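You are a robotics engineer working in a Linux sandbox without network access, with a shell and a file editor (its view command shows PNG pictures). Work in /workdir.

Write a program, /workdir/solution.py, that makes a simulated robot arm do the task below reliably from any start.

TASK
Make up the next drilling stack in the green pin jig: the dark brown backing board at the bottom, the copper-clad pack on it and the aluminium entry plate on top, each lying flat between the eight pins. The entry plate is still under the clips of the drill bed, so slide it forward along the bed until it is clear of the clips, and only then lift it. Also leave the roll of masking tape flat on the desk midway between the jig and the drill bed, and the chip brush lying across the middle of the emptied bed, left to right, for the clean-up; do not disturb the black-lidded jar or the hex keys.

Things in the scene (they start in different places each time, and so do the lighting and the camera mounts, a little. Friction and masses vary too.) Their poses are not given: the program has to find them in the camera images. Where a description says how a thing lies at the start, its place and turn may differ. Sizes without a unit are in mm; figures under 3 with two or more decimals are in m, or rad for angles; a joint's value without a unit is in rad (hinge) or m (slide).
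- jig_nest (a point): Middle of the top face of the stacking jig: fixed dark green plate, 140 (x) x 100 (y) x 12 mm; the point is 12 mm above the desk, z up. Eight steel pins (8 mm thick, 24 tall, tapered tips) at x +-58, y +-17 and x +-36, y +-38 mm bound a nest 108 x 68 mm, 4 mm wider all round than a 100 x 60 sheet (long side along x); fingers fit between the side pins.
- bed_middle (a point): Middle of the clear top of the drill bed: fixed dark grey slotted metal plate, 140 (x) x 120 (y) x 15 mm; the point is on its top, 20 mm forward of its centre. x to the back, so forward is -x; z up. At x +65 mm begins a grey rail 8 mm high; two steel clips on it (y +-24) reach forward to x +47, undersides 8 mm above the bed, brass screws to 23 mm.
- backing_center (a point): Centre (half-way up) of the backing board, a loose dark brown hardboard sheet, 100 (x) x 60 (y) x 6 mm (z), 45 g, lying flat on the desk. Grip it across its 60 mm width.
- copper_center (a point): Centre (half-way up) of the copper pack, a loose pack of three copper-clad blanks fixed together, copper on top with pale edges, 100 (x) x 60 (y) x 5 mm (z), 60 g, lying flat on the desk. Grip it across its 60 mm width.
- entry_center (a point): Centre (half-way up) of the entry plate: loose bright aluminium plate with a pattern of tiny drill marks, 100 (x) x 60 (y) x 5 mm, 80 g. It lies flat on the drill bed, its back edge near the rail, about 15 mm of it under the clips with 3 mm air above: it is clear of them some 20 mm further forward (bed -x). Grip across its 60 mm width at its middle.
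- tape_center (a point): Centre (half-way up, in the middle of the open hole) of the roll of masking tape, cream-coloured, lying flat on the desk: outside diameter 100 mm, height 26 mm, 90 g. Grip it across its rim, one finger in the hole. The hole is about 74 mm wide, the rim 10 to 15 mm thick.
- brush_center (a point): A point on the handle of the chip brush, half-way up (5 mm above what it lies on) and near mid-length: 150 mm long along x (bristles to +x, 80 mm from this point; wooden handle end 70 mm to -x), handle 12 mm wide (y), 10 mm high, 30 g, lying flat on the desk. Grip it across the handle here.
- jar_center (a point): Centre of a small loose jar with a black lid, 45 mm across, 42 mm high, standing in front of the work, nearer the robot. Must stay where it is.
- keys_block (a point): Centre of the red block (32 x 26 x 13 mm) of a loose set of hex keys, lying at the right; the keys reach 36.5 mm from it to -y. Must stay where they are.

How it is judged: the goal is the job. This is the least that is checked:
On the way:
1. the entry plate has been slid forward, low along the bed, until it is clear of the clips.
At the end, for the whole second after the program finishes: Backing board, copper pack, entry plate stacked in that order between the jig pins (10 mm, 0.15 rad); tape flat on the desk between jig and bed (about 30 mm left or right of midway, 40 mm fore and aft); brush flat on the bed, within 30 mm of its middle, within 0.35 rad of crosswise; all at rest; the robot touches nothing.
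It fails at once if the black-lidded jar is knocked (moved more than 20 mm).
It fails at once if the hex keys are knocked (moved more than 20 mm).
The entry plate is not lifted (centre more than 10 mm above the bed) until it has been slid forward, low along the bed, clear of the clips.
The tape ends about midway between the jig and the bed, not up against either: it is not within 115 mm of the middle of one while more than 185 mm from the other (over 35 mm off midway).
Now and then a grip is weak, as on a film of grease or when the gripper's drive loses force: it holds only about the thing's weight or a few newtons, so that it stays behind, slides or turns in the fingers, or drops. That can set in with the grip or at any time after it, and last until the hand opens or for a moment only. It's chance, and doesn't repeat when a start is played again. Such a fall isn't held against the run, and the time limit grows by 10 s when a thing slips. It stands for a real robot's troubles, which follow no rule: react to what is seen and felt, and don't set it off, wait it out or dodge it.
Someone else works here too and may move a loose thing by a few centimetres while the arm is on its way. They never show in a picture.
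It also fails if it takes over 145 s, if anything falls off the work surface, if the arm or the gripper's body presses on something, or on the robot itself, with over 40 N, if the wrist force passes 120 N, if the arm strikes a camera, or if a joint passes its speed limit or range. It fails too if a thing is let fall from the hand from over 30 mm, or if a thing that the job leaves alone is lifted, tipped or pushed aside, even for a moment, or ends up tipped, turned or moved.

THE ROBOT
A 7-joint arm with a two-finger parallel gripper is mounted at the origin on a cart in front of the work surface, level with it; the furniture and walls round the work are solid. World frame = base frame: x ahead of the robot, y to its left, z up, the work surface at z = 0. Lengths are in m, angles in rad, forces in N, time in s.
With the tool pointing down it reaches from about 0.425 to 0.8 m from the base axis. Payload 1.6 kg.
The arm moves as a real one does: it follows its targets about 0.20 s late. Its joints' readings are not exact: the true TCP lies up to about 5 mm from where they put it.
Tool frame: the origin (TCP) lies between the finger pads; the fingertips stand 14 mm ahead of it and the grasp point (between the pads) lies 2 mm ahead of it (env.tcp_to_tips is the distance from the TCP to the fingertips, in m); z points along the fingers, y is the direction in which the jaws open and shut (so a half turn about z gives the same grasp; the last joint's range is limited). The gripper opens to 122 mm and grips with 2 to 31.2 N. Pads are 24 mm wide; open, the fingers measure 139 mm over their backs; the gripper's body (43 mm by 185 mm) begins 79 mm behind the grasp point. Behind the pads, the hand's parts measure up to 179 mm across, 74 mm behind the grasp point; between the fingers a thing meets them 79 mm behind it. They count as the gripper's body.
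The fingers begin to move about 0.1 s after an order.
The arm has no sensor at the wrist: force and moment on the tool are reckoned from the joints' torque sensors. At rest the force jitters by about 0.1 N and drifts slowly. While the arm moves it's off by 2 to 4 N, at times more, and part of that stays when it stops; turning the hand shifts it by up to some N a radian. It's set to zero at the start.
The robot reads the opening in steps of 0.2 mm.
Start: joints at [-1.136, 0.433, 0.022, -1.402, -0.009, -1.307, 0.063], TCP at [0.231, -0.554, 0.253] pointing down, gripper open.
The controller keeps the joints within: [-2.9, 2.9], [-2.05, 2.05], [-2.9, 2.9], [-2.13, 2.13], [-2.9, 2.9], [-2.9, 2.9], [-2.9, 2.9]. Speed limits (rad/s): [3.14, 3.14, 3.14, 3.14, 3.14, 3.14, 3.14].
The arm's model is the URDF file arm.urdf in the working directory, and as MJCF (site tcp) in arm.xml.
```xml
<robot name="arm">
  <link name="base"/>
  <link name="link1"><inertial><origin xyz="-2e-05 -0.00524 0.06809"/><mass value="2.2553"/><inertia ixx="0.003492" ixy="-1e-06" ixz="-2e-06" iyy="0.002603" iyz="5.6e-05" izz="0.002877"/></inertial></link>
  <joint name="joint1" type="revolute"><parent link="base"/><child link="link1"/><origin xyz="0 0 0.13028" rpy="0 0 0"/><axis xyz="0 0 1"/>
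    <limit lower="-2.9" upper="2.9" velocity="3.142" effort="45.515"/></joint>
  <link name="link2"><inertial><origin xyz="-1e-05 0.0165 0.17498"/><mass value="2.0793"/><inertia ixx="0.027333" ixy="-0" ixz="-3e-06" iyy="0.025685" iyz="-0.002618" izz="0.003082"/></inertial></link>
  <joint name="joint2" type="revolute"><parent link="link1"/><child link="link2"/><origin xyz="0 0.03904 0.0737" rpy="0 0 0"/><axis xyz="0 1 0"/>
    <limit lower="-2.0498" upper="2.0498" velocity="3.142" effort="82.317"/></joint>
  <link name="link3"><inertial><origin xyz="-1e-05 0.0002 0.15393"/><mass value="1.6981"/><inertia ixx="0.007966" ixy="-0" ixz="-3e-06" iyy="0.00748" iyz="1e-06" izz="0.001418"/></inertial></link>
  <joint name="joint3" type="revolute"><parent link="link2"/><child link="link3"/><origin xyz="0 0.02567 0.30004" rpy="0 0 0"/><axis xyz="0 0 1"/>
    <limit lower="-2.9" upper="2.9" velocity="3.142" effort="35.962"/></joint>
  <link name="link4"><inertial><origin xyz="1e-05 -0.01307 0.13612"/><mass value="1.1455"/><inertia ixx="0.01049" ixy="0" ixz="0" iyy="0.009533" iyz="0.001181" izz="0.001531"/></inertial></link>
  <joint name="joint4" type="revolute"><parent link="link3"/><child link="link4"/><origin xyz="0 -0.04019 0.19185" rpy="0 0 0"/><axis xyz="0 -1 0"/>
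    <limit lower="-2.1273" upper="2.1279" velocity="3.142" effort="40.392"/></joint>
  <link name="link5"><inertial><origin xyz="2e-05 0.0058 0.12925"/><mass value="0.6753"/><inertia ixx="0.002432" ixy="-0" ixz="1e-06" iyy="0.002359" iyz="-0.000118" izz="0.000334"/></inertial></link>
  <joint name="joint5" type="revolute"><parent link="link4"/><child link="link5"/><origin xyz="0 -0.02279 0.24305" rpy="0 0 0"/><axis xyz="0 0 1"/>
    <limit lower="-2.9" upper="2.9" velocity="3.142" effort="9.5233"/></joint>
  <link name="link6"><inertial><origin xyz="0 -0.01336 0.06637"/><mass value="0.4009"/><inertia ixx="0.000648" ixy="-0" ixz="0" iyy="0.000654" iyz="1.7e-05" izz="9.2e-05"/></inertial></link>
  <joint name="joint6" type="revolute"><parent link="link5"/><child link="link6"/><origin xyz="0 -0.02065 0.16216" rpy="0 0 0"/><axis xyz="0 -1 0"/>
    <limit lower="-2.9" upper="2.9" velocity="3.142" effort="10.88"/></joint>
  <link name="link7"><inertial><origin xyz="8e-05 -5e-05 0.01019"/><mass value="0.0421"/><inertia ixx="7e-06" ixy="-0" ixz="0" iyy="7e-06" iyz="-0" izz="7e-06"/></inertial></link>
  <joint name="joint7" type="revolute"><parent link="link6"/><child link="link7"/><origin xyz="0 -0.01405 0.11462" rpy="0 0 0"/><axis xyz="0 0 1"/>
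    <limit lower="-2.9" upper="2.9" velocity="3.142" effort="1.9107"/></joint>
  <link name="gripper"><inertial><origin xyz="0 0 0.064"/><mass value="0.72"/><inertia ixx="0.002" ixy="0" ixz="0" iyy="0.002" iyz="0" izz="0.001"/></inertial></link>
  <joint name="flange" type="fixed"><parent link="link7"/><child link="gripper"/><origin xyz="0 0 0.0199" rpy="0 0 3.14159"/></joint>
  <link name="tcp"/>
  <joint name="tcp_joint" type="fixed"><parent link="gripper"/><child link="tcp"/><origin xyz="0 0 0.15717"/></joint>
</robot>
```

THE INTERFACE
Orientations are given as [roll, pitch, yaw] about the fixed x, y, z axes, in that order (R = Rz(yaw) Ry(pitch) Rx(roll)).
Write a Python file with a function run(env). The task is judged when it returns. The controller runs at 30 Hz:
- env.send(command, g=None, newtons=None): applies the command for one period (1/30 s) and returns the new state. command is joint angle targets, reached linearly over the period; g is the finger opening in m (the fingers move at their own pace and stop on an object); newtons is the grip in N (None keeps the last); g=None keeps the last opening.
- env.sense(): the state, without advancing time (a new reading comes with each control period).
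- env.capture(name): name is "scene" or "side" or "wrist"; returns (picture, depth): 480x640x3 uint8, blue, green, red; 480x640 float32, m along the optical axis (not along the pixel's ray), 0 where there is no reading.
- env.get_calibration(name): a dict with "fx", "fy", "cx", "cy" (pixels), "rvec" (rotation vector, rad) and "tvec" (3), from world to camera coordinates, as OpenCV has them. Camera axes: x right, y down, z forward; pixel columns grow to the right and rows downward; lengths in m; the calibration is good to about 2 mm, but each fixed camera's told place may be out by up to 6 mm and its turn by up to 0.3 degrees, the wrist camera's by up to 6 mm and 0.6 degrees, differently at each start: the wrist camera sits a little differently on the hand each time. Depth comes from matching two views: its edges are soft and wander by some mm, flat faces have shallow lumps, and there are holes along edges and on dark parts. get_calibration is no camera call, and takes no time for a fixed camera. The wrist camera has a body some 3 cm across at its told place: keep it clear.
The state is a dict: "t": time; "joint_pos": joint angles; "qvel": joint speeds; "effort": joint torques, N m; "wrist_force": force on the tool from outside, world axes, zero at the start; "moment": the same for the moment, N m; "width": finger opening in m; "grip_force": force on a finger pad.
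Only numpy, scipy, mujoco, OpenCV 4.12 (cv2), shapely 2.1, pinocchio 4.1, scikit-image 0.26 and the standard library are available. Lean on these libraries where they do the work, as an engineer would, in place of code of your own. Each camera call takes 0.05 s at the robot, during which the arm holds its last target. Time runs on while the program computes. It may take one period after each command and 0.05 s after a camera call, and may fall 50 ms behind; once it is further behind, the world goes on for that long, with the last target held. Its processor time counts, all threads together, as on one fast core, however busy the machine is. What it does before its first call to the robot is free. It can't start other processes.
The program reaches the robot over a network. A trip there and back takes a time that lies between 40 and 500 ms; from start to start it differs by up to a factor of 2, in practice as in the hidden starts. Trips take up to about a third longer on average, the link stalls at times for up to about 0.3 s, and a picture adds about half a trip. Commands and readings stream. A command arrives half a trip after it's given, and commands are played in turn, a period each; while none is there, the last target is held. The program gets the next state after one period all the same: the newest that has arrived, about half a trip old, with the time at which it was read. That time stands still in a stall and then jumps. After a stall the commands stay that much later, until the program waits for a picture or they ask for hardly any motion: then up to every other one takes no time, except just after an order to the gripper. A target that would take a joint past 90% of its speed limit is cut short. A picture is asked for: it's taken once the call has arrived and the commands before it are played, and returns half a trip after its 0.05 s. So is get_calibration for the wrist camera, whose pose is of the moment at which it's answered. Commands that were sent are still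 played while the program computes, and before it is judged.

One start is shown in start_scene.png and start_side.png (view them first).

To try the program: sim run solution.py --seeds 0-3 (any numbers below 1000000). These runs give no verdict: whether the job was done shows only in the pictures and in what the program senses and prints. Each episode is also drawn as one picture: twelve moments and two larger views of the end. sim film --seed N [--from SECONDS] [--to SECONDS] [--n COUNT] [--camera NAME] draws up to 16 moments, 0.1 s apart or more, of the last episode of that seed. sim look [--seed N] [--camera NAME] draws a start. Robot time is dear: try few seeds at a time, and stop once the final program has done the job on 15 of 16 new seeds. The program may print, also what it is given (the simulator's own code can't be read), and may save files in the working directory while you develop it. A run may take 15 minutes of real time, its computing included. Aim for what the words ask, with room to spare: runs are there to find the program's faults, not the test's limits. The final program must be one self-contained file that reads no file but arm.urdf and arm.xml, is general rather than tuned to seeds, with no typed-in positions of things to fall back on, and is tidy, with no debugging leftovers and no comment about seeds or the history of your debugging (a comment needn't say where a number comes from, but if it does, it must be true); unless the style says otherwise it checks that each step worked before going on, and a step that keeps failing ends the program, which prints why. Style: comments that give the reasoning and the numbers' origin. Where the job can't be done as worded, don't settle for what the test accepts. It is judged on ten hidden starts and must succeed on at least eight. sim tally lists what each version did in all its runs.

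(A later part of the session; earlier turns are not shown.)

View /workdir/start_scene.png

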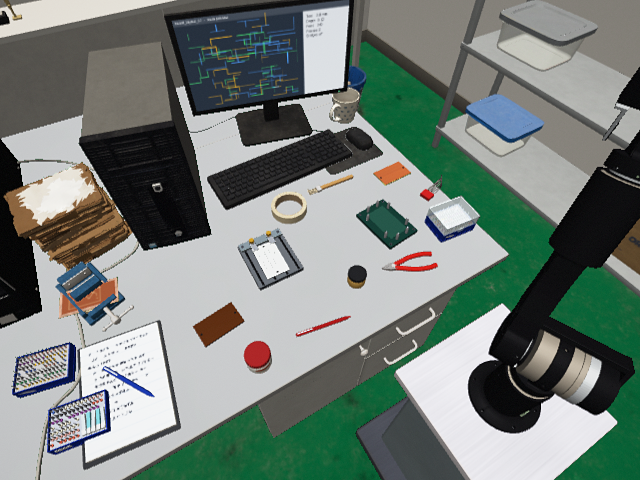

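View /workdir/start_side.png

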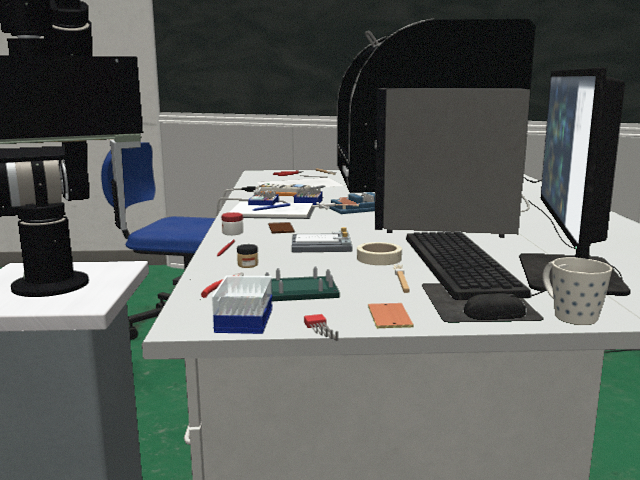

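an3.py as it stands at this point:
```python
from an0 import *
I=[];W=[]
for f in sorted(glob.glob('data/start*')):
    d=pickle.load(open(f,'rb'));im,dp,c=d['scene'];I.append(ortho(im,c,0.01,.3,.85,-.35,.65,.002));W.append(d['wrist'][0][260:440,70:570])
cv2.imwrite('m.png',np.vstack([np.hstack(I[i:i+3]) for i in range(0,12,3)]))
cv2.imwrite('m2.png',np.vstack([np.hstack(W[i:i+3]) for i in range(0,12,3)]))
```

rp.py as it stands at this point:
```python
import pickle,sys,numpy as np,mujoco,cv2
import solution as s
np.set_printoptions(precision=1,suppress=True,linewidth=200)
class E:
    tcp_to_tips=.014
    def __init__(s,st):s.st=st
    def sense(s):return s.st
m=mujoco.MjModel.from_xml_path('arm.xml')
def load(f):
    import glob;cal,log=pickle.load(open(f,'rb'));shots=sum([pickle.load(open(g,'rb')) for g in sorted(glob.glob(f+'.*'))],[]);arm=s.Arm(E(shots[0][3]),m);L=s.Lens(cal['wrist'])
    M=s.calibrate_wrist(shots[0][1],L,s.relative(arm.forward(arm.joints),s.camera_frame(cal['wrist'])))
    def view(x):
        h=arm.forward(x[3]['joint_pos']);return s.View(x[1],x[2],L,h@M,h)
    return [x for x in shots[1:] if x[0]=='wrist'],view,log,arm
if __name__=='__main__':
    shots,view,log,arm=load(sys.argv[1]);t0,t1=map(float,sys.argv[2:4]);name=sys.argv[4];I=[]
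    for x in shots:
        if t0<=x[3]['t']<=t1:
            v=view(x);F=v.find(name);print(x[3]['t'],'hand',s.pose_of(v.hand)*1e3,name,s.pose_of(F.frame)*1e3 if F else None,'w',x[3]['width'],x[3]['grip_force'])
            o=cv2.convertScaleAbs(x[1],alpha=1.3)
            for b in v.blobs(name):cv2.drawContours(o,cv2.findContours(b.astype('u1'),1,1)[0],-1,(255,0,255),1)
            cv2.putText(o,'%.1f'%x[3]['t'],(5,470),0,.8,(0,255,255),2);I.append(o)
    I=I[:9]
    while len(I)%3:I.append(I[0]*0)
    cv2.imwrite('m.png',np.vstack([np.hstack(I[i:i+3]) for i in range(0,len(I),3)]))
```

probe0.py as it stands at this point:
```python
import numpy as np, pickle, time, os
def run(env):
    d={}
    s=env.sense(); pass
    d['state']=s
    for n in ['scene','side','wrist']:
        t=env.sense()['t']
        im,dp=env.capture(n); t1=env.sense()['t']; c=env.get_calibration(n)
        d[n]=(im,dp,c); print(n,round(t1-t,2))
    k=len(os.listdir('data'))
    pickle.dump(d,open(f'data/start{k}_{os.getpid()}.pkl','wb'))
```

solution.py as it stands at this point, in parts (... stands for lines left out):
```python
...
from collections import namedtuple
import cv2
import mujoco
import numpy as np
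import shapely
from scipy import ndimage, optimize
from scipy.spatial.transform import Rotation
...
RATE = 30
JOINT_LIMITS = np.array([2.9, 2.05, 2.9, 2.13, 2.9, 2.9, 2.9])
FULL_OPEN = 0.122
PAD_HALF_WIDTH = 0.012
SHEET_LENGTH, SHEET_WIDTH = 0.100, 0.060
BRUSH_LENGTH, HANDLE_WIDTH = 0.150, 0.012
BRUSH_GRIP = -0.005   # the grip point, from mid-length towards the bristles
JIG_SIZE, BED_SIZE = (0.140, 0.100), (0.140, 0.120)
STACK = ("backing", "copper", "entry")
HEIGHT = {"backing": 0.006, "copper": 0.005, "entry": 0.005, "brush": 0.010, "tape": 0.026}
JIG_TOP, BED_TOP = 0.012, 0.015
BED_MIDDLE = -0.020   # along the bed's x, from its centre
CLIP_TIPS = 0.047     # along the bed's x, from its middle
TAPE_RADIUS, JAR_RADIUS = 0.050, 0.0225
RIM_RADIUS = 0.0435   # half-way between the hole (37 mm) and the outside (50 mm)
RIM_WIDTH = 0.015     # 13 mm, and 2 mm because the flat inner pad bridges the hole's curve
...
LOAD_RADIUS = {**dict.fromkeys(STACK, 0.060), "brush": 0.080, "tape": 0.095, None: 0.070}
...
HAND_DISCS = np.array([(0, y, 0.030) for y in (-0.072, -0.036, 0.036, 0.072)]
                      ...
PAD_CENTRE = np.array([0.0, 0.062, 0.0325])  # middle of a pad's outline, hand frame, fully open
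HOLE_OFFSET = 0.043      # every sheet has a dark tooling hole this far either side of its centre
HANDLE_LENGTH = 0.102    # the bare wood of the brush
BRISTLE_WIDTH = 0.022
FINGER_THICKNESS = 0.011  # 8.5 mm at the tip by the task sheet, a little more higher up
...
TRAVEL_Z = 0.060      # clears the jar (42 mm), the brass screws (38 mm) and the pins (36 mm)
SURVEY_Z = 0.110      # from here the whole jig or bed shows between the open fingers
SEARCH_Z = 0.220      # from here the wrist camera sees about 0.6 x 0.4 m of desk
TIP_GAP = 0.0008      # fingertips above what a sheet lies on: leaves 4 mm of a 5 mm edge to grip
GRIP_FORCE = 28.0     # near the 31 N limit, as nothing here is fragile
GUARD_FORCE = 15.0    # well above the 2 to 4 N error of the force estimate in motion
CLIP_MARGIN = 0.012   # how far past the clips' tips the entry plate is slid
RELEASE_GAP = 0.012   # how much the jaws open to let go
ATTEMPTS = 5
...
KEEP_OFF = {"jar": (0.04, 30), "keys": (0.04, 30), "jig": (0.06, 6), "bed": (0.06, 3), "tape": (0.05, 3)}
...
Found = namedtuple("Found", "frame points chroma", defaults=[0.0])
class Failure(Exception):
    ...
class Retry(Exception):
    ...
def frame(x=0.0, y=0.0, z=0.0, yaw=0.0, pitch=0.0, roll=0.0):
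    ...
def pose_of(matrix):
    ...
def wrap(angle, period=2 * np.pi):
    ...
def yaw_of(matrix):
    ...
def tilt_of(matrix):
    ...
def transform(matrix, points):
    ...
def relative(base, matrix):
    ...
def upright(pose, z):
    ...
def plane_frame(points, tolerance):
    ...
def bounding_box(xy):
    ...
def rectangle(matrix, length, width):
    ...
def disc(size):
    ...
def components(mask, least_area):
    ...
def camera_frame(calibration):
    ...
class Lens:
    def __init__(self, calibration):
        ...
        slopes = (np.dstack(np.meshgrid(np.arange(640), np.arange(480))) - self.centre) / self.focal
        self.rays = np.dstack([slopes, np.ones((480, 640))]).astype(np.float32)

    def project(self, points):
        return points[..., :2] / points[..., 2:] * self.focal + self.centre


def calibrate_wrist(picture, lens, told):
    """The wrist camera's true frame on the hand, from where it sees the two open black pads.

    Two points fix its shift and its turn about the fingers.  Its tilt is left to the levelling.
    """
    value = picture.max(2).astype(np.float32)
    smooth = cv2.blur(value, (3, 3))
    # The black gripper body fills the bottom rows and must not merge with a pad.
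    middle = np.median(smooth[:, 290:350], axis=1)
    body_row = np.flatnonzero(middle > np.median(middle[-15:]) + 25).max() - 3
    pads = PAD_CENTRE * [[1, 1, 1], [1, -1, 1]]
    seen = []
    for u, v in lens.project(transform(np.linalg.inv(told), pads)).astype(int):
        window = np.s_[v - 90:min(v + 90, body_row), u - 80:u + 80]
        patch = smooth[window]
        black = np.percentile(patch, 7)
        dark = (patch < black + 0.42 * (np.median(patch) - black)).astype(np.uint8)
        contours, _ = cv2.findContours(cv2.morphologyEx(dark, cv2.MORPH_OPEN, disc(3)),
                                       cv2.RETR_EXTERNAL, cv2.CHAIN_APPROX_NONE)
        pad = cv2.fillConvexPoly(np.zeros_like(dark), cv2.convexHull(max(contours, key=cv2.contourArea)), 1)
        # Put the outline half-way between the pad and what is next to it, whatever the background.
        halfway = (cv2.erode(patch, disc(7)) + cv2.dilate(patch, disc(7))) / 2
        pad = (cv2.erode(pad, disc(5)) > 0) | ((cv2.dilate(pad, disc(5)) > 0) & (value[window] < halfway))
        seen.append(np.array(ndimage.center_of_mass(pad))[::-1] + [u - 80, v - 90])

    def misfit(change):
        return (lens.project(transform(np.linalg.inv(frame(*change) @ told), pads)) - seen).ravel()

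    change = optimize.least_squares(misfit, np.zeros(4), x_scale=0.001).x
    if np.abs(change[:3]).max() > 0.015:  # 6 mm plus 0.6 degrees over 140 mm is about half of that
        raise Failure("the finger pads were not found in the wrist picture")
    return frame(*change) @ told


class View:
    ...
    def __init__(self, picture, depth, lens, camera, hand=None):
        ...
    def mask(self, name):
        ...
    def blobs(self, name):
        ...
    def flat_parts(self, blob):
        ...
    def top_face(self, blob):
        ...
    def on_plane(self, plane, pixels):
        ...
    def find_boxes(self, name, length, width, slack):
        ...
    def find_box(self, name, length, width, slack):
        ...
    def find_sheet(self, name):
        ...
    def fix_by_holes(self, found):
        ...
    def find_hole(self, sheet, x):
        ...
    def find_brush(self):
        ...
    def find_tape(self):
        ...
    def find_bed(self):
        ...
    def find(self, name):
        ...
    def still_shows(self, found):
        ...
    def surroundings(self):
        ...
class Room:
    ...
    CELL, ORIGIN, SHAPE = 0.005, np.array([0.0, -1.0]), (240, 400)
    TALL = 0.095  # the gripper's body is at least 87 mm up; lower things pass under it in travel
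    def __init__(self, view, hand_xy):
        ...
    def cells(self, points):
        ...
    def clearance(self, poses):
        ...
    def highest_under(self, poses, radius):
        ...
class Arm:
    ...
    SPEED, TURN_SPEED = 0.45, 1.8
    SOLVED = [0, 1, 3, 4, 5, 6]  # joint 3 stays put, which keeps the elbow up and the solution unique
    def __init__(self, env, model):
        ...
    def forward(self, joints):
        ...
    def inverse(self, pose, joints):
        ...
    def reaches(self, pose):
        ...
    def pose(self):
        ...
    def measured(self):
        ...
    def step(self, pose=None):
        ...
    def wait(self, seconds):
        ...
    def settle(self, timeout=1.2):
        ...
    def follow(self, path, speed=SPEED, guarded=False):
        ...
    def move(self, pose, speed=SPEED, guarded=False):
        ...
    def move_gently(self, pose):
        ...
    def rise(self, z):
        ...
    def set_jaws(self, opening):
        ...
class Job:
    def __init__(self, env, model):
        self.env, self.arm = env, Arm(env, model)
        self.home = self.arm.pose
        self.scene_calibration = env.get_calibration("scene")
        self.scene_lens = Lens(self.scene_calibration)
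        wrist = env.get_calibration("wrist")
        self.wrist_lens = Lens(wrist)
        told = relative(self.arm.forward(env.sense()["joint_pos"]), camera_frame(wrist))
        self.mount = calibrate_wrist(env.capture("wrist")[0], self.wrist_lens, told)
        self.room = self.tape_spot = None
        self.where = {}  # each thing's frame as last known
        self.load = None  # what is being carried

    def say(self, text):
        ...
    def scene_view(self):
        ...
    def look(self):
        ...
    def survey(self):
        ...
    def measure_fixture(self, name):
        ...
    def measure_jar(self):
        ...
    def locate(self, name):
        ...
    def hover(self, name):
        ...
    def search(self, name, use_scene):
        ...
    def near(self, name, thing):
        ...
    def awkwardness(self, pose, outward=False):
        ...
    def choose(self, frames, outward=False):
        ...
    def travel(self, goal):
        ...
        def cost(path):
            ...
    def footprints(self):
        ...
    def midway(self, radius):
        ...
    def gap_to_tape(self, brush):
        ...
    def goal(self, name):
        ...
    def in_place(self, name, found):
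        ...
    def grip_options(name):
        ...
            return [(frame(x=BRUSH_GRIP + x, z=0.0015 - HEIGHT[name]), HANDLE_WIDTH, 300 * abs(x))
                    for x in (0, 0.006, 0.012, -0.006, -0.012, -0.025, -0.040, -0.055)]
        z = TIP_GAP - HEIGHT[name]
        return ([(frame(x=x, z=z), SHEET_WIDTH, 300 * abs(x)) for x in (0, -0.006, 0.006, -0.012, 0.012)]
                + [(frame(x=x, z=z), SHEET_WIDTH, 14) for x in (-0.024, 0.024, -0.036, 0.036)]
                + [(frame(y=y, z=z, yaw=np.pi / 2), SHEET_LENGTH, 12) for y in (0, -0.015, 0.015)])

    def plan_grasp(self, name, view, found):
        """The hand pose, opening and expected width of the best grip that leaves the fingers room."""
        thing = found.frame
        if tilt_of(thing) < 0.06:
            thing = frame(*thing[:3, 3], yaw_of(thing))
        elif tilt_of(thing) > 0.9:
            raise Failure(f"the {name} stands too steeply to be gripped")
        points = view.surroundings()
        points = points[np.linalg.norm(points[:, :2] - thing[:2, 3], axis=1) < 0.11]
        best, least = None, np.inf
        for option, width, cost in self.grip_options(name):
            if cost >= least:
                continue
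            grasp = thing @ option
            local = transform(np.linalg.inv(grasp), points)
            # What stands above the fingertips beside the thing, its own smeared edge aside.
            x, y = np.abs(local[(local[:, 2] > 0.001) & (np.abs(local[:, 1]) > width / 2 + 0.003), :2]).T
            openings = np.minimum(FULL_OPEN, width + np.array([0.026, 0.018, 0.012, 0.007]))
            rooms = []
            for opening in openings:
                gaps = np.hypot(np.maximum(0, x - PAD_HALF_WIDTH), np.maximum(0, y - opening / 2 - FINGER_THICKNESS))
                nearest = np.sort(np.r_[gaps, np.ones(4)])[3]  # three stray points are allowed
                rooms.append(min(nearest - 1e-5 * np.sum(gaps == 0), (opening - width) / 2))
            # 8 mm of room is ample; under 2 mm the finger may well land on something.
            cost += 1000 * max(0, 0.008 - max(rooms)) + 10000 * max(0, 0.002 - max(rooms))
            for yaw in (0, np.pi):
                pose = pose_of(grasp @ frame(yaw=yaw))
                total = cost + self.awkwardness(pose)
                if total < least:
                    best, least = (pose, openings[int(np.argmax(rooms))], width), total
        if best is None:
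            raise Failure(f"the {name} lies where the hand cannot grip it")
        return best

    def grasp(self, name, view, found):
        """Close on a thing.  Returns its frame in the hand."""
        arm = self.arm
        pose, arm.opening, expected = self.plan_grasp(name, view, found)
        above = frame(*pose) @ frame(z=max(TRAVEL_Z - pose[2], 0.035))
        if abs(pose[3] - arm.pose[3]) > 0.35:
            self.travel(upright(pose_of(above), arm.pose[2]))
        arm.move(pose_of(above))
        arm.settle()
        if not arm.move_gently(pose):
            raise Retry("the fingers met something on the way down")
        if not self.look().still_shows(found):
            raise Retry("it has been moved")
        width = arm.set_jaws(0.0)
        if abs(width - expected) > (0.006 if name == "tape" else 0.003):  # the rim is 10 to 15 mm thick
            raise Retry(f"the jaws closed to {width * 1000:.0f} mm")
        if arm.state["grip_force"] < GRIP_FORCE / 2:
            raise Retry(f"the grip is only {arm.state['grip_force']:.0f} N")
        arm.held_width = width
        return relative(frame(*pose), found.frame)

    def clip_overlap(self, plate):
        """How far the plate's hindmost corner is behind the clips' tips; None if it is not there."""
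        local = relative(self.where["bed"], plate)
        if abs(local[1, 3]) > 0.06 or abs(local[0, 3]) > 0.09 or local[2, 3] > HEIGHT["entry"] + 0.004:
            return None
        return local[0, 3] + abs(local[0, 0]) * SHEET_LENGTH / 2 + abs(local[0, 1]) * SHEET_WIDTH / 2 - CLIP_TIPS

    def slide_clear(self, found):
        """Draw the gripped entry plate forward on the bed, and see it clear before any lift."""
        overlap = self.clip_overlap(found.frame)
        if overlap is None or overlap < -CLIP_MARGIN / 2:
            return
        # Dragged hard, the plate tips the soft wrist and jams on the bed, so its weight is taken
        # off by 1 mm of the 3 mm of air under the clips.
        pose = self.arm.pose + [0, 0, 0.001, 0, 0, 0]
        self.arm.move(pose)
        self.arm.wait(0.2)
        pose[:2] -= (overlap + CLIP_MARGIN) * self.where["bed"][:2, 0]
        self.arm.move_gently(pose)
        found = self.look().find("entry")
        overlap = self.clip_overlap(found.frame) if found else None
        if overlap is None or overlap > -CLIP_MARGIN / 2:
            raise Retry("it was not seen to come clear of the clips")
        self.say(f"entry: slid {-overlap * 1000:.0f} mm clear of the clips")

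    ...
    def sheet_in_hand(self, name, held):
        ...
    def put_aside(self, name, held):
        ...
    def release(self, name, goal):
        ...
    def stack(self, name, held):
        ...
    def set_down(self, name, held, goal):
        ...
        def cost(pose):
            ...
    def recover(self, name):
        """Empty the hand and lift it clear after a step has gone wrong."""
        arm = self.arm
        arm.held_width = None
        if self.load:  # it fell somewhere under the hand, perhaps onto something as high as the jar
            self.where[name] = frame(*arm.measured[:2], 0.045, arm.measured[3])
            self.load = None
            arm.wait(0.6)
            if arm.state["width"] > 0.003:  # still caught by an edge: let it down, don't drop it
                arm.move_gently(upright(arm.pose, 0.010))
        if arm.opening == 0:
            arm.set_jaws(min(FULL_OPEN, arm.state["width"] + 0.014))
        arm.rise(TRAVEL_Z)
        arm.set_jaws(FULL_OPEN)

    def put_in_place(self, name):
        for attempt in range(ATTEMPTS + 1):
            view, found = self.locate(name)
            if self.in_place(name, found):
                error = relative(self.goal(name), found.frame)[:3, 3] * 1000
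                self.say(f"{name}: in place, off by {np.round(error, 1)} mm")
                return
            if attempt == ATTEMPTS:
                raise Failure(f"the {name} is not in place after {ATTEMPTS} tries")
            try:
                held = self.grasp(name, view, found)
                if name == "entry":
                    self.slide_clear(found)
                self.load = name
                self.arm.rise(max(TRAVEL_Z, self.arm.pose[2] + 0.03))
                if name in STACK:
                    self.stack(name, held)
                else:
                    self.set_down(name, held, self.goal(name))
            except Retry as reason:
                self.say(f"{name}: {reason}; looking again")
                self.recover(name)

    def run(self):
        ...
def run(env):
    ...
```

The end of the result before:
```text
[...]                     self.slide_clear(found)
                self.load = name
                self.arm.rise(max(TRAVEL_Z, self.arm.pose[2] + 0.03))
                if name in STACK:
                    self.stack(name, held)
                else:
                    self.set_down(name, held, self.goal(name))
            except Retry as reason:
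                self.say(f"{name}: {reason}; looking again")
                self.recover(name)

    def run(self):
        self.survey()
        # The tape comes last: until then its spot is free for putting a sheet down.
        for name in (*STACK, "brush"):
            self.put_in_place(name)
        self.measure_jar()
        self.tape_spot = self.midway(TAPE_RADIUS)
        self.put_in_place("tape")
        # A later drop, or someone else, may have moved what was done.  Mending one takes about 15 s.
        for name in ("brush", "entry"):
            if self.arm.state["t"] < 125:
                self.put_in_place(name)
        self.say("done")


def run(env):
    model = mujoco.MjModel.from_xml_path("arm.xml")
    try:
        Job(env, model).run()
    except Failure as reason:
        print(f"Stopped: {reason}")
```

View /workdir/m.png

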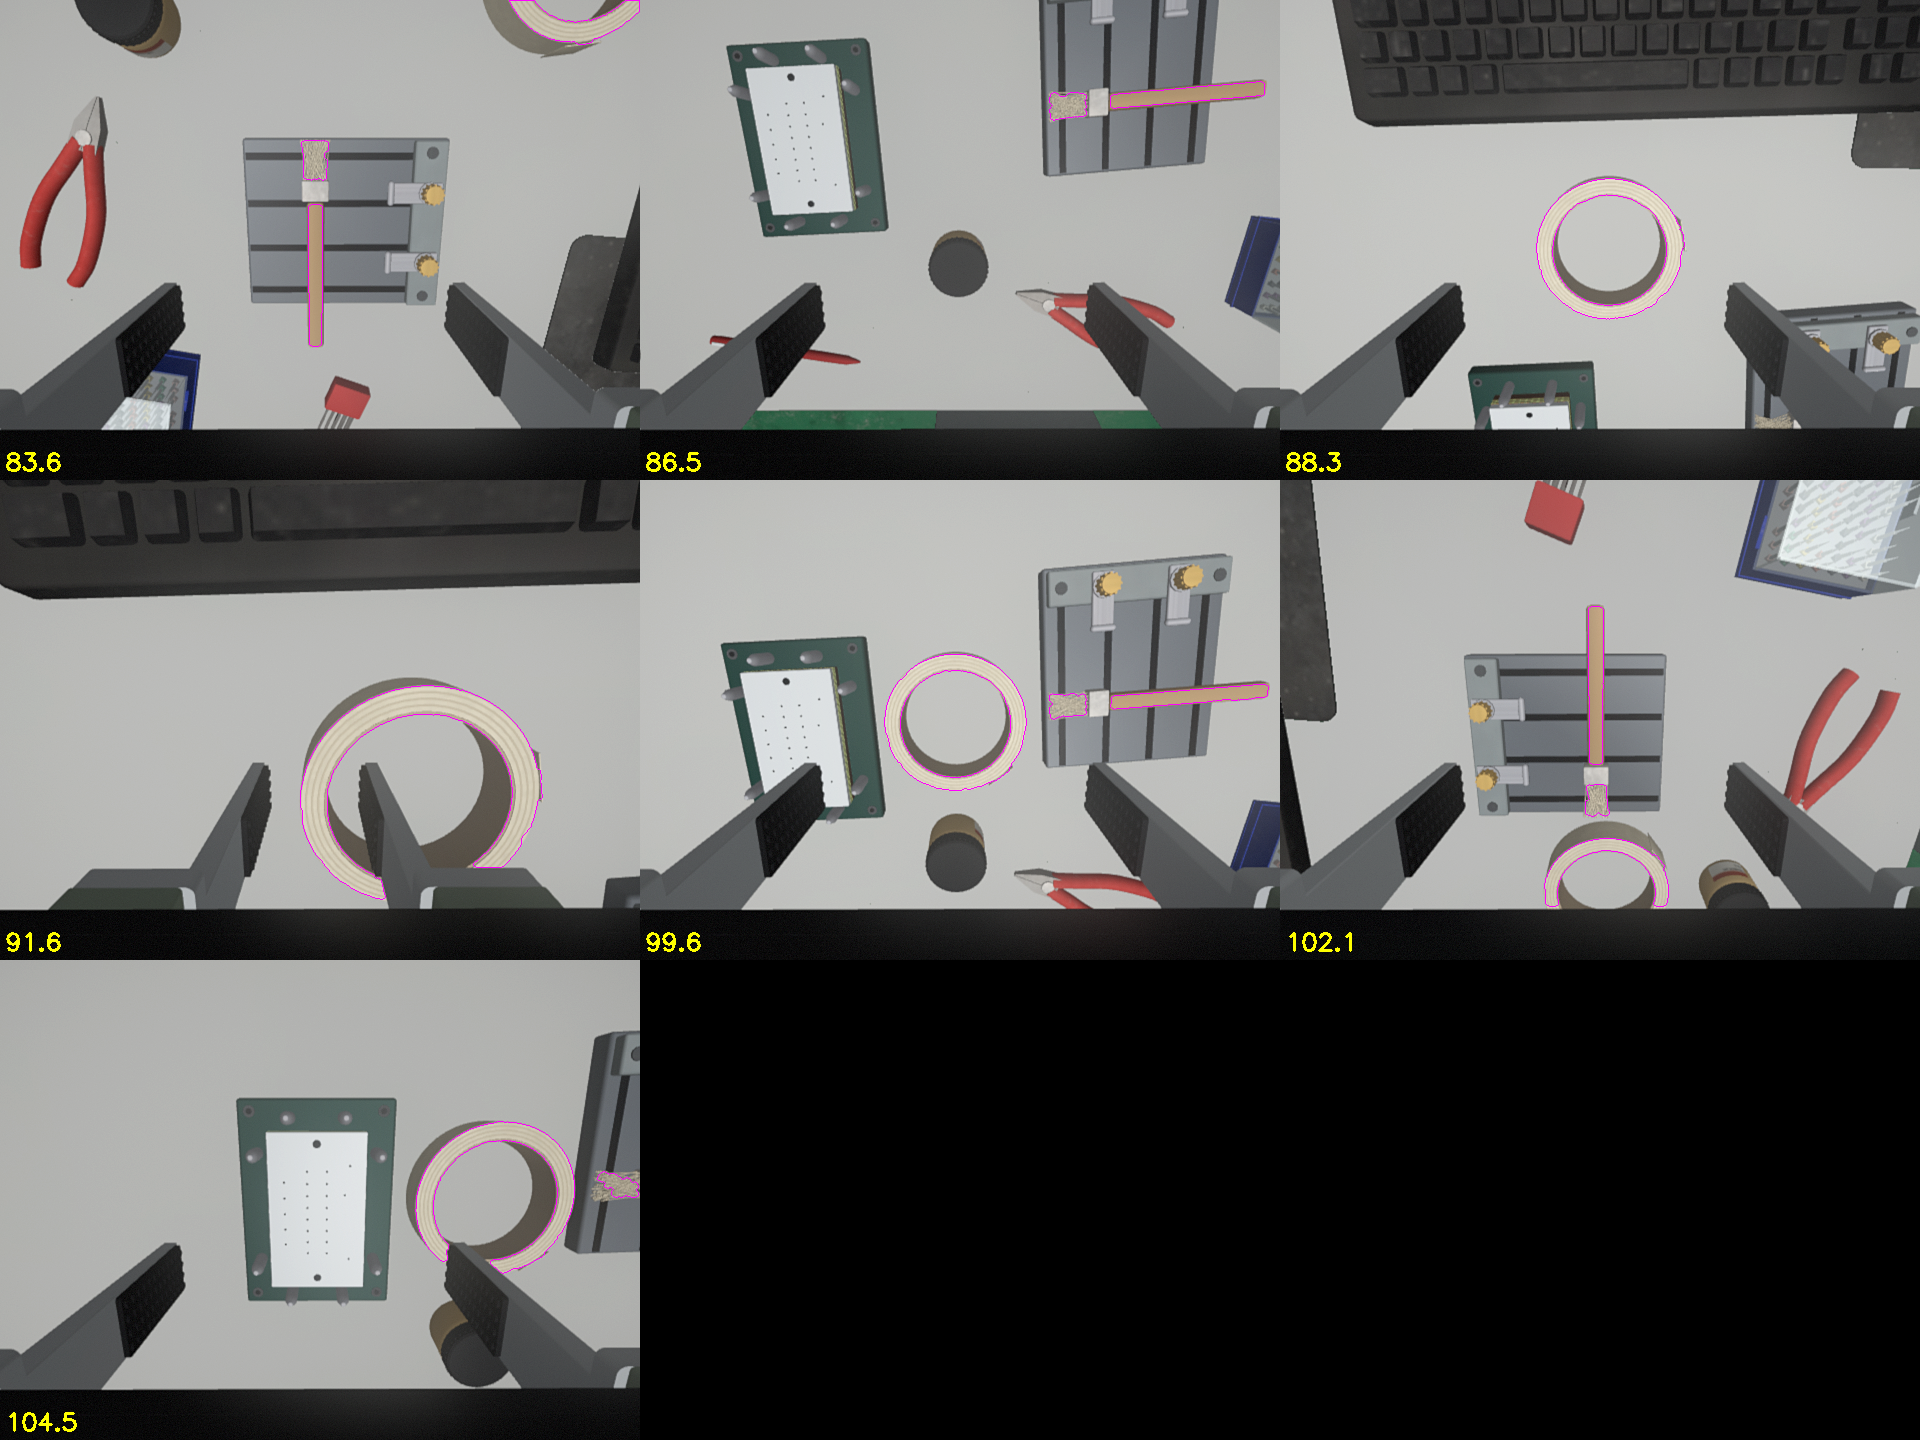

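```bash
cd /workdir; python - <<'E'
s=open('solution.py').read()
def rep(a,b):
    global s
    assert s.count(a)==1,(s.count(a),a)
    s=s.replace(a,b)
def between(a,b,new):
    global s
    i=s.index(a);j=s.index(b,i);s=s[:i]+new+s[j:]
rep("def calibrate_wrist(picture, lens, told):","def calibrate_wrist(picture, depth, lens, told):")
between("    # The black gripper body fills","    pads = PAD",'''    # The black gripper body fills the bottom rows, under 0.1 m away, and must not merge with a pad.
    middle = depth[:, 280:360]
    body_row = np.argmax(((middle > 0) & (middle < 0.1)).mean(1) > 0.3) - 4
''')
rep('calibrate_wrist(env.capture("wrist")[0], ','calibrate_wrist(*env.capture("wrist"), ')
between("    def clip_overlap(","        # Dragged hard",'''    def slide_needed(self, plate):
        """The shift along the bed that takes the entry plate well clear of the clips; zero if it
        has half of that margin already, or is not on the bed."""
        overlap = self.clip_overlap(plate)
        if overlap is None or overlap < -CLIP_MARGIN / 2:
            return np.zeros(6)
        return np.r_[-(overlap + CLIP_MARGIN) * self.where["bed"][:2, 0], 0, 0, 0, 0]

    def clip_overlap(self, plate):
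        """How far the plate's hindmost corner is behind the clips' tips; None if it is not there."""
        local = relative(self.where["bed"], plate)
        if abs(local[1, 3]) > 0.06 or abs(local[0, 3]) > 0.09 or local[2, 3] > HEIGHT["entry"] + 0.004:
            return None
        return local[0, 3] + abs(local[0, 0]) * SHEET_LENGTH / 2 + abs(local[0, 1]) * SHEET_WIDTH / 2 - CLIP_TIPS

    def slide_clear(self, slide):
        """Draw the gripped entry plate forward on the bed, and see it clear before any lift."""
''')
rep('''        pose[:2] -= (overlap + CLIP_MARGIN) * self.where["bed"][:2, 0]
        self.arm.move_gently(pose)
''','''        self.arm.move_gently(pose + slide)
''')
rep('''        """The hand pose, opening and expected width of the best grip that leaves the fingers room."""
''','''        """The hand pose, opening and expected width of the best grip that leaves the fingers room
        and from which the slide, if there is one, is within reach."""
''')
rep("def plan_grasp(self, name, view, found):","def plan_grasp(self, name, view, found, slide):")
rep("def grasp(self, name, view, found):","def grasp(self, name, view, found, slide):")
rep("self.plan_grasp(name, view, found)","self.plan_grasp(name, view, found, slide)")
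rep("                if total < least:\n","                if total < least and self.arm.reaches(pose + slide):\n")
rep('''                held = self.grasp(name, view, found)
                if name == "entry":
                    self.slide_clear(found)
''','''                slide = self.slide_needed(found.frame) if name == "entry" else np.zeros(6)
                held = self.grasp(name, view, found, slide)
                if slide.any():
                    self.slide_clear(slide)
''')
rep('''            if arm.state["width"] > 0.003:  # still caught by an edge: let it down, don't drop it
''','''            # If it is still caught by an edge, let it down rather than drop it.
            if arm.state["width"] > 0.003 and arm.state["grip_force"] > 1.0:
''')
rep('''        self.room = self.tape_spot = None
        self.where = {}  # each thing's frame as last known
        self.load = None  # what is being carried
''','''        self.room = self.tape_spot = None  # both come from the survey
        self.where = {}   # each thing's frame as last known
        self.load = None  # what is being carried
''')
open('solution.py','w').write(s)
E
sed -i 's/s.calibrate_wrist(shots\[0\]\[1\],/s.calibrate_wrist(shots[0][1],shots[0][2],/' rp.py
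sed -i "s/for n in \['scene','side','wrist'\]/for n in ['scene','wrist']/" probe0.py
sim run probe0.py --seeds 100-123 | tail -1
cat > t2.py <<'E'
from rp import *
import glob
np.set_printoptions(precision=3)
for f in sorted(glob.glob('data/start*')):
    d=pickle.load(open(f,'rb'));arm=s.Arm(E(d['state']),m);im,dp,c=d['wrist'];L=s.Lens(c)
    told=s.relative(arm.forward(arm.joints),s.camera_frame(c));M=s.calibrate_wrist(im,dp,L,told)
    im,dp,c=d['scene'];v=s.View(im,dp,s.Lens(c),s.camera_frame(c));W={n:v.find(n) for n in('jig','bed','backing','copper','brush','tape','jar','keys')}
    miss=[n for n in W if not W[n]];print(f[10:],((M[:3,3]-told[:3,3])*1e3).round(1),miss,end=' ')
    if miss:print();continue
    j=s.Job.__new__(s.Job);j.arm=arm;j.room=s.Room(v,arm.pose[:2]);j.where={n:W[n].frame for n in W};j.where['bed']=j.where['bed']@s.frame(x=-.02)
    mid=(j.where['jig'][:2,3]+j.where['bed'][:2,3])/2;sp=j.midway(.05)
    cl=[max(j.room.clearance(s.pose_of(j.where[n]@s.frame(yaw=y)))[0] for y in(0,np.pi)) for n in('backing','copper','brush')]
    print('r_bed %.3f D %.3f'%(np.linalg.norm(j.where['bed'][:2,3]),np.linalg.norm(j.where['jig'][:2,3]-j.where['bed'][:2,3])),((sp-mid)*1e3).round(),'jargap %.3f'%(np.linalg.norm(sp-j.where['jar'][:2,3])-.0725),'tall %.3f'%min(cl),'chroma %.2f %.2f'%(W['backing'].chroma,W['copper'].chroma),[W[n].frame[:2,3].round(2) for n in('backing','copper','brush','tape')])
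E
python t2.py | sed 's/array//g'
```

```text
24 run
0_1002.pkl [ 2.5 -3.3 -1.1] [] r_bed 0.514 D 0.319 [0. 0.] jargap 0.018 tall 0.086 chroma 0.33 0.76 [([0.68, 0.04]), ([ 0.67, -0.2 ]), ([0.67, 0.2 ]), ([0.44, 0.43])]
10_1261.pkl [ 0.4  3.5 -1.8] [] r_bed 0.486 D 0.273 [ 6. -0.] jargap 0.013 tall 0.116 chroma 0.39 0.76 [([0.46, 0.44]), ([ 0.64, -0.16]), ([0.6 , 0.12]), ([0.66, 0.02])]
11_1287.pkl [5.  3.3 2.1] [] r_bed 0.477 D 0.302 [0. 0.] jargap 0.048 tall 0.073 chroma 0.32 0.82 [([0.65, 0.2 ]), ([0.5 , 0.47]), ([ 0.66, -0.21]), ([0.65, 0.01])]
12_1284.pkl [ 3.5 -3.1  2.9] [] r_bed 0.513 D 0.259 [ 3. -4.] jargap 0.012 tall 0.095 chroma 0.21 0.67 [([0.48, 0.44]), ([0.62, 0.17]), ([ 0.66, -0.17]), ([0.68, 0.03])]
1_1003.pkl [ 3.4  2.2 -1.9] [] r_bed 0.530 D 0.285 [20.  4.] jargap 0.012 tall 0.071 chroma 0.23 0.67 [([0.66, 0.21]), ([0.5 , 0.47]), ([ 0.62, -0.2 ]), ([0.64, 0.02])]
3_1221.pkl [-0.1  1.  -2.8] [] r_bed 0.527 D 0.323 [24.  7.] jargap 0.012 tall 0.129 chroma 0.32 0.77 [([ 0.66, -0.18]), ([0.69, 0.12]), ([0.45, 0.43]), ([0.62, 0.01])]
4_1222.pkl [4.7 2.5 0.9] [] r_bed 0.547 D 0.324 [0. 0.] jargap 0.049 tall 0.070 chroma 0.32 0.73 [([ 0.66, -0.14]), ([0.68, 0.06]), ([0.5 , 0.44]), ([0.67, 0.22])]
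58_2314.pkl [ 2.7  1.  -1.9] [] r_bed 0.462 D 0.264 [0. 2.] jargap 0.031 tall 0.115 chroma 0.35 0.77 [([0.67, 0.14]), ([ 0.63, -0.18]), ([0.47, 0.43]), ([0.63, 0.01])]
59_2318.pkl [-2.1  0.1  5.4] [] r_bed 0.469 D 0.308 [0. 0.] jargap 0.043 tall 0.117 chroma 0.34 0.78 [([0.4 , 0.42]), ([0.67, 0.17]), ([ 0.66, -0.06]), ([ 0.66, -0.2 ])]
5_1220.pkl [-1.   0.7  4.6] [] r_bed 0.505 D 0.342 [0. 0.] jargap 0.054 tall 0.073 chroma 0.31 0.70 [([ 0.64, -0.18]), ([0.51, 0.46]), ([0.68, 0.2 ]), ([ 0.67, -0.05])]
60_2313.pkl [ 4.   1.  -0.6] [] r_bed 0.522 D 0.322 [0. 0.] jargap 0.048 tall 0.131 chroma 0.39 0.71 [([ 0.67, -0.21]), ([0.45, 0.47]), ([ 0.67, -0.03]), ([0.62, 0.22])]
61_2317.pkl [2.6 3.8 0.3] [] r_bed 0.506 D 0.350 [0. 0.] jargap 0.071 tall 0.102 chroma 0.39 0.72 [([ 0.64, -0.2 ]), ([0.63, 0.17]), ([0.47, 0.43]), ([0.67, 0.01])]
62_2349.pkl [-0.8  5.4 -1.1] [] r_bed 0.514 D 0.253 [31.  9.] jargap 0.008 tall 0.110 chroma 0.31 0.70 [([0.62, 0.15]), ([0.64, 0.02]), ([0.46, 0.41]), ([ 0.62, -0.15])]
63_2346.pkl [ 3.1 -0.5 -1.4] [] r_bed 0.559 D 0.328 [0. 0.] jargap 0.029 tall 0.121 chroma 0.32 0.78 [([0.65, 0.17]), ([0.62, 0.  ]), ([ 0.68, -0.21]), ([0.48, 0.44])]
64_2352.pkl [-0.2  1.5 -2.2] [] r_bed 0.463 D 0.360 [0. 0.] jargap 0.095 tall 0.122 chroma 0.34 0.74 [([ 0.64, -0.18]), ([0.45, 0.43]), ([ 0.66, -0.03]), ([0.64, 0.15])]
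65_2355.pkl [0.3 1.7 2.2] [] r_bed 0.539 D 0.334 [0. 0.] jargap 0.018 tall 0.116 chroma 0.36 0.75 [([ 0.65, -0.  ]), ([ 0.66, -0.21]), ([0.64, 0.17]), ([0.47, 0.43])]
66_2378.pkl [4.3 0.6 3.3] [] r_bed 0.500 D 0.295 [0. 0.] jargap 0.036 tall 0.082 chroma 0.32 0.78 [([ 0.68, -0.  ]), ([0.67, 0.2 ]), ([ 0.62, -0.2 ]), ([0.43, 0.39])]
67_2384.pkl [ 3.7  1.  -3. ] [] r_bed 0.468 D 0.338 [0. 0.] jargap 0.080 tall 0.086 chroma 0.33 0.77 [([0.49, 0.44]), ([0.69, 0.19]), ([ 0.66, -0.21]), ([0.64, 0.05])]
68_2381.pkl [-1.4  7.  -0.8] [] r_bed 0.473 D 0.339 [0. 0.] jargap 0.024 tall 0.138 chroma 0.37 0.81 [([0.44, 0.45]), ([0.66, 0.03]), ([ 0.69, -0.19]), ([0.66, 0.22])]
69_2387.pkl [ 2.   1.5 -0.7] [] r_bed 0.557 D 0.325 [0. 0.] jargap 0.036 tall 0.117 chroma 0.32 0.84 [([0.42, 0.42]), ([0.64, 0.03]), ([0.65, 0.17]), ([ 0.64, -0.16])]
6_1223.pkl [-4.   2.9  2.3] [] r_bed 0.462 D 0.309 [ 2. -0.] jargap 0.014 tall 0.073 chroma 0.43 0.75 [([ 0.63, -0.21]), ([0.5 , 0.41]), ([0.7 , 0.14]), ([0.62, 0.05])]
70_2413.pkl [-4.9  1.9 -0.3] [] r_bed 0.549 D 0.278 [0. 0.] jargap 0.066 tall 0.089 chroma 0.38 0.78 [([0.44, 0.43]), ([0.65, 0.2 ]), ([ 0.62, -0.02]), ([ 0.6 , -0.18])]
71_2410.pkl [-0.6  3.8 -1.3] [] r_bed 0.556 D 0.351 [0. 0.] jargap 0.023 tall 0.070 chroma 0.38 0.72 [([ 0.64, -0.19]), ([ 0.68, -0.  ]), ([0.63, 0.22]), ([0.45, 0.44])]
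72_2416.pkl [2.1 0.8 3.3] [] r_bed 0.485 D 0.281 [0. 0.] jargap 0.044 tall 0.120 chroma 0.40 0.76 [([ 0.64, -0.16]), ([0.45, 0.38]), ([0.69, 0.01]), ([0.64, 0.2 ])]
73_2419.pkl [-2.2  0.8  6.2] [] r_bed 0.466 D 0.291 [0. 0.] jargap 0.086 tall 0.078 chroma 0.29 0.69 [([0.69, 0.15]), ([ 0.63, -0.22]), ([0.5 , 0.43]), ([ 0.64, -0.01])]
74_2442.pkl [-4.6 -1.7  1. ] [] r_bed 0.554 D 0.320 [0. 0.] jargap 0.023 tall 0.092 chroma 0.38 0.76 [([ 0.61, -0.19]), ([0.61, 0.05]), ([0.48, 0.43]), ([0.67, 0.21])]
75_2445.pkl [-2.1  1.3  5.4] [] r_bed 0.538 D 0.296 [0. 0.] jargap 0.054 tall 0.076 chroma 0.23 0.71 [([0.65, 0.21]), ([0.63, 0.06]), ([ 0.61, -0.21]), ([0.52, 0.43])]
76_2448.pkl [-0.6 -0.5  2. ] [] r_bed 0.480 D 0.274 [0. 0.] jargap 0.072 tall 0.163 chroma 0.29 0.68 [([ 0.65, -0.14]), ([0.4 , 0.44]), ([0.65, 0.12]), ([ 0.65, -0.01])]
77_2451.pkl [ 5.9  2.9 -2.7] [] r_bed 0.580 D 0.409 [0. 0.] jargap 0.038 tall 0.148 chroma 0.35 0.85 [([0.42, 0.48]), ([0.65, 0.03]), ([ 0.66, -0.2 ]), ([0.67, 0.2 ])]
78_2474.pkl [-0.7 -1.6  1.6] [] r_bed 0.601 D 0.364 [0. 0.] jargap 0.083 tall 0.167 chroma 0.40 0.77 [([ 0.67, -0.01]), ([ 0.67, -0.16]), ([0.4 , 0.34]), ([0.65, 0.15])]
79_2480.pkl [1.9 2.2 3.5] [] r_bed 0.511 D 0.320 [0. 0.] jargap 0.042 tall 0.123 chroma 0.38 0.80 [([0.63, 0.17]), ([ 0.64, -0.02]), ([ 0.64, -0.2 ]), ([0.43, 0.44])]
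7_1254.pkl [ 0.4 -1.  -1.6] [] r_bed 0.537 D 0.339 [0. 0.] jargap 0.049 tall 0.066 chroma 0.32 0.66 [([0.43, 0.47]), ([0.67, 0.22]), ([0.65, 0.  ]), ([ 0.62, -0.18])]
80_2477.pkl [-3.3  4.3 -2.3] [] r_bed 0.505 D 0.285 [0. 0.] jargap 0.068 tall 0.113 chroma 0.32 0.83 [([0.44, 0.46]), ([ 0.65, -0.18]), ([0.65, 0.18]), ([ 0.67, -0.01])]
81_2483.pkl [ 1.2 -0.1 -2.3] [] r_bed 0.477 D 0.279 [0. 0.] jargap 0.042 tall 0.064 chroma 0.31 0.70 [([ 0.65, -0.2 ]), ([0.63, 0.23]), ([0.45, 0.43]), ([0.67, 0.02])]
8_1252.pkl [ 0.5  2.5 -4.6] [] r_bed 0.559 D 0.330 [0. 0.] jargap 0.014 tall 0.161 chroma 0.31 0.77 [([0.42, 0.42]), ([ 0.67, -0.19]), ([0.67, 0.  ]), ([0.67, 0.2 ])]
9_1258.pkl [ 1.7 -0.3 -1.4] [] r_bed 0.543 D 0.288 [0. 0.] jargap 0.053 tall 0.097 chroma 0.28 0.67 [([0.69, 0.18]), ([0.45, 0.44]), ([ 0.69, -0.16]), ([0.67, 0.04])]
```

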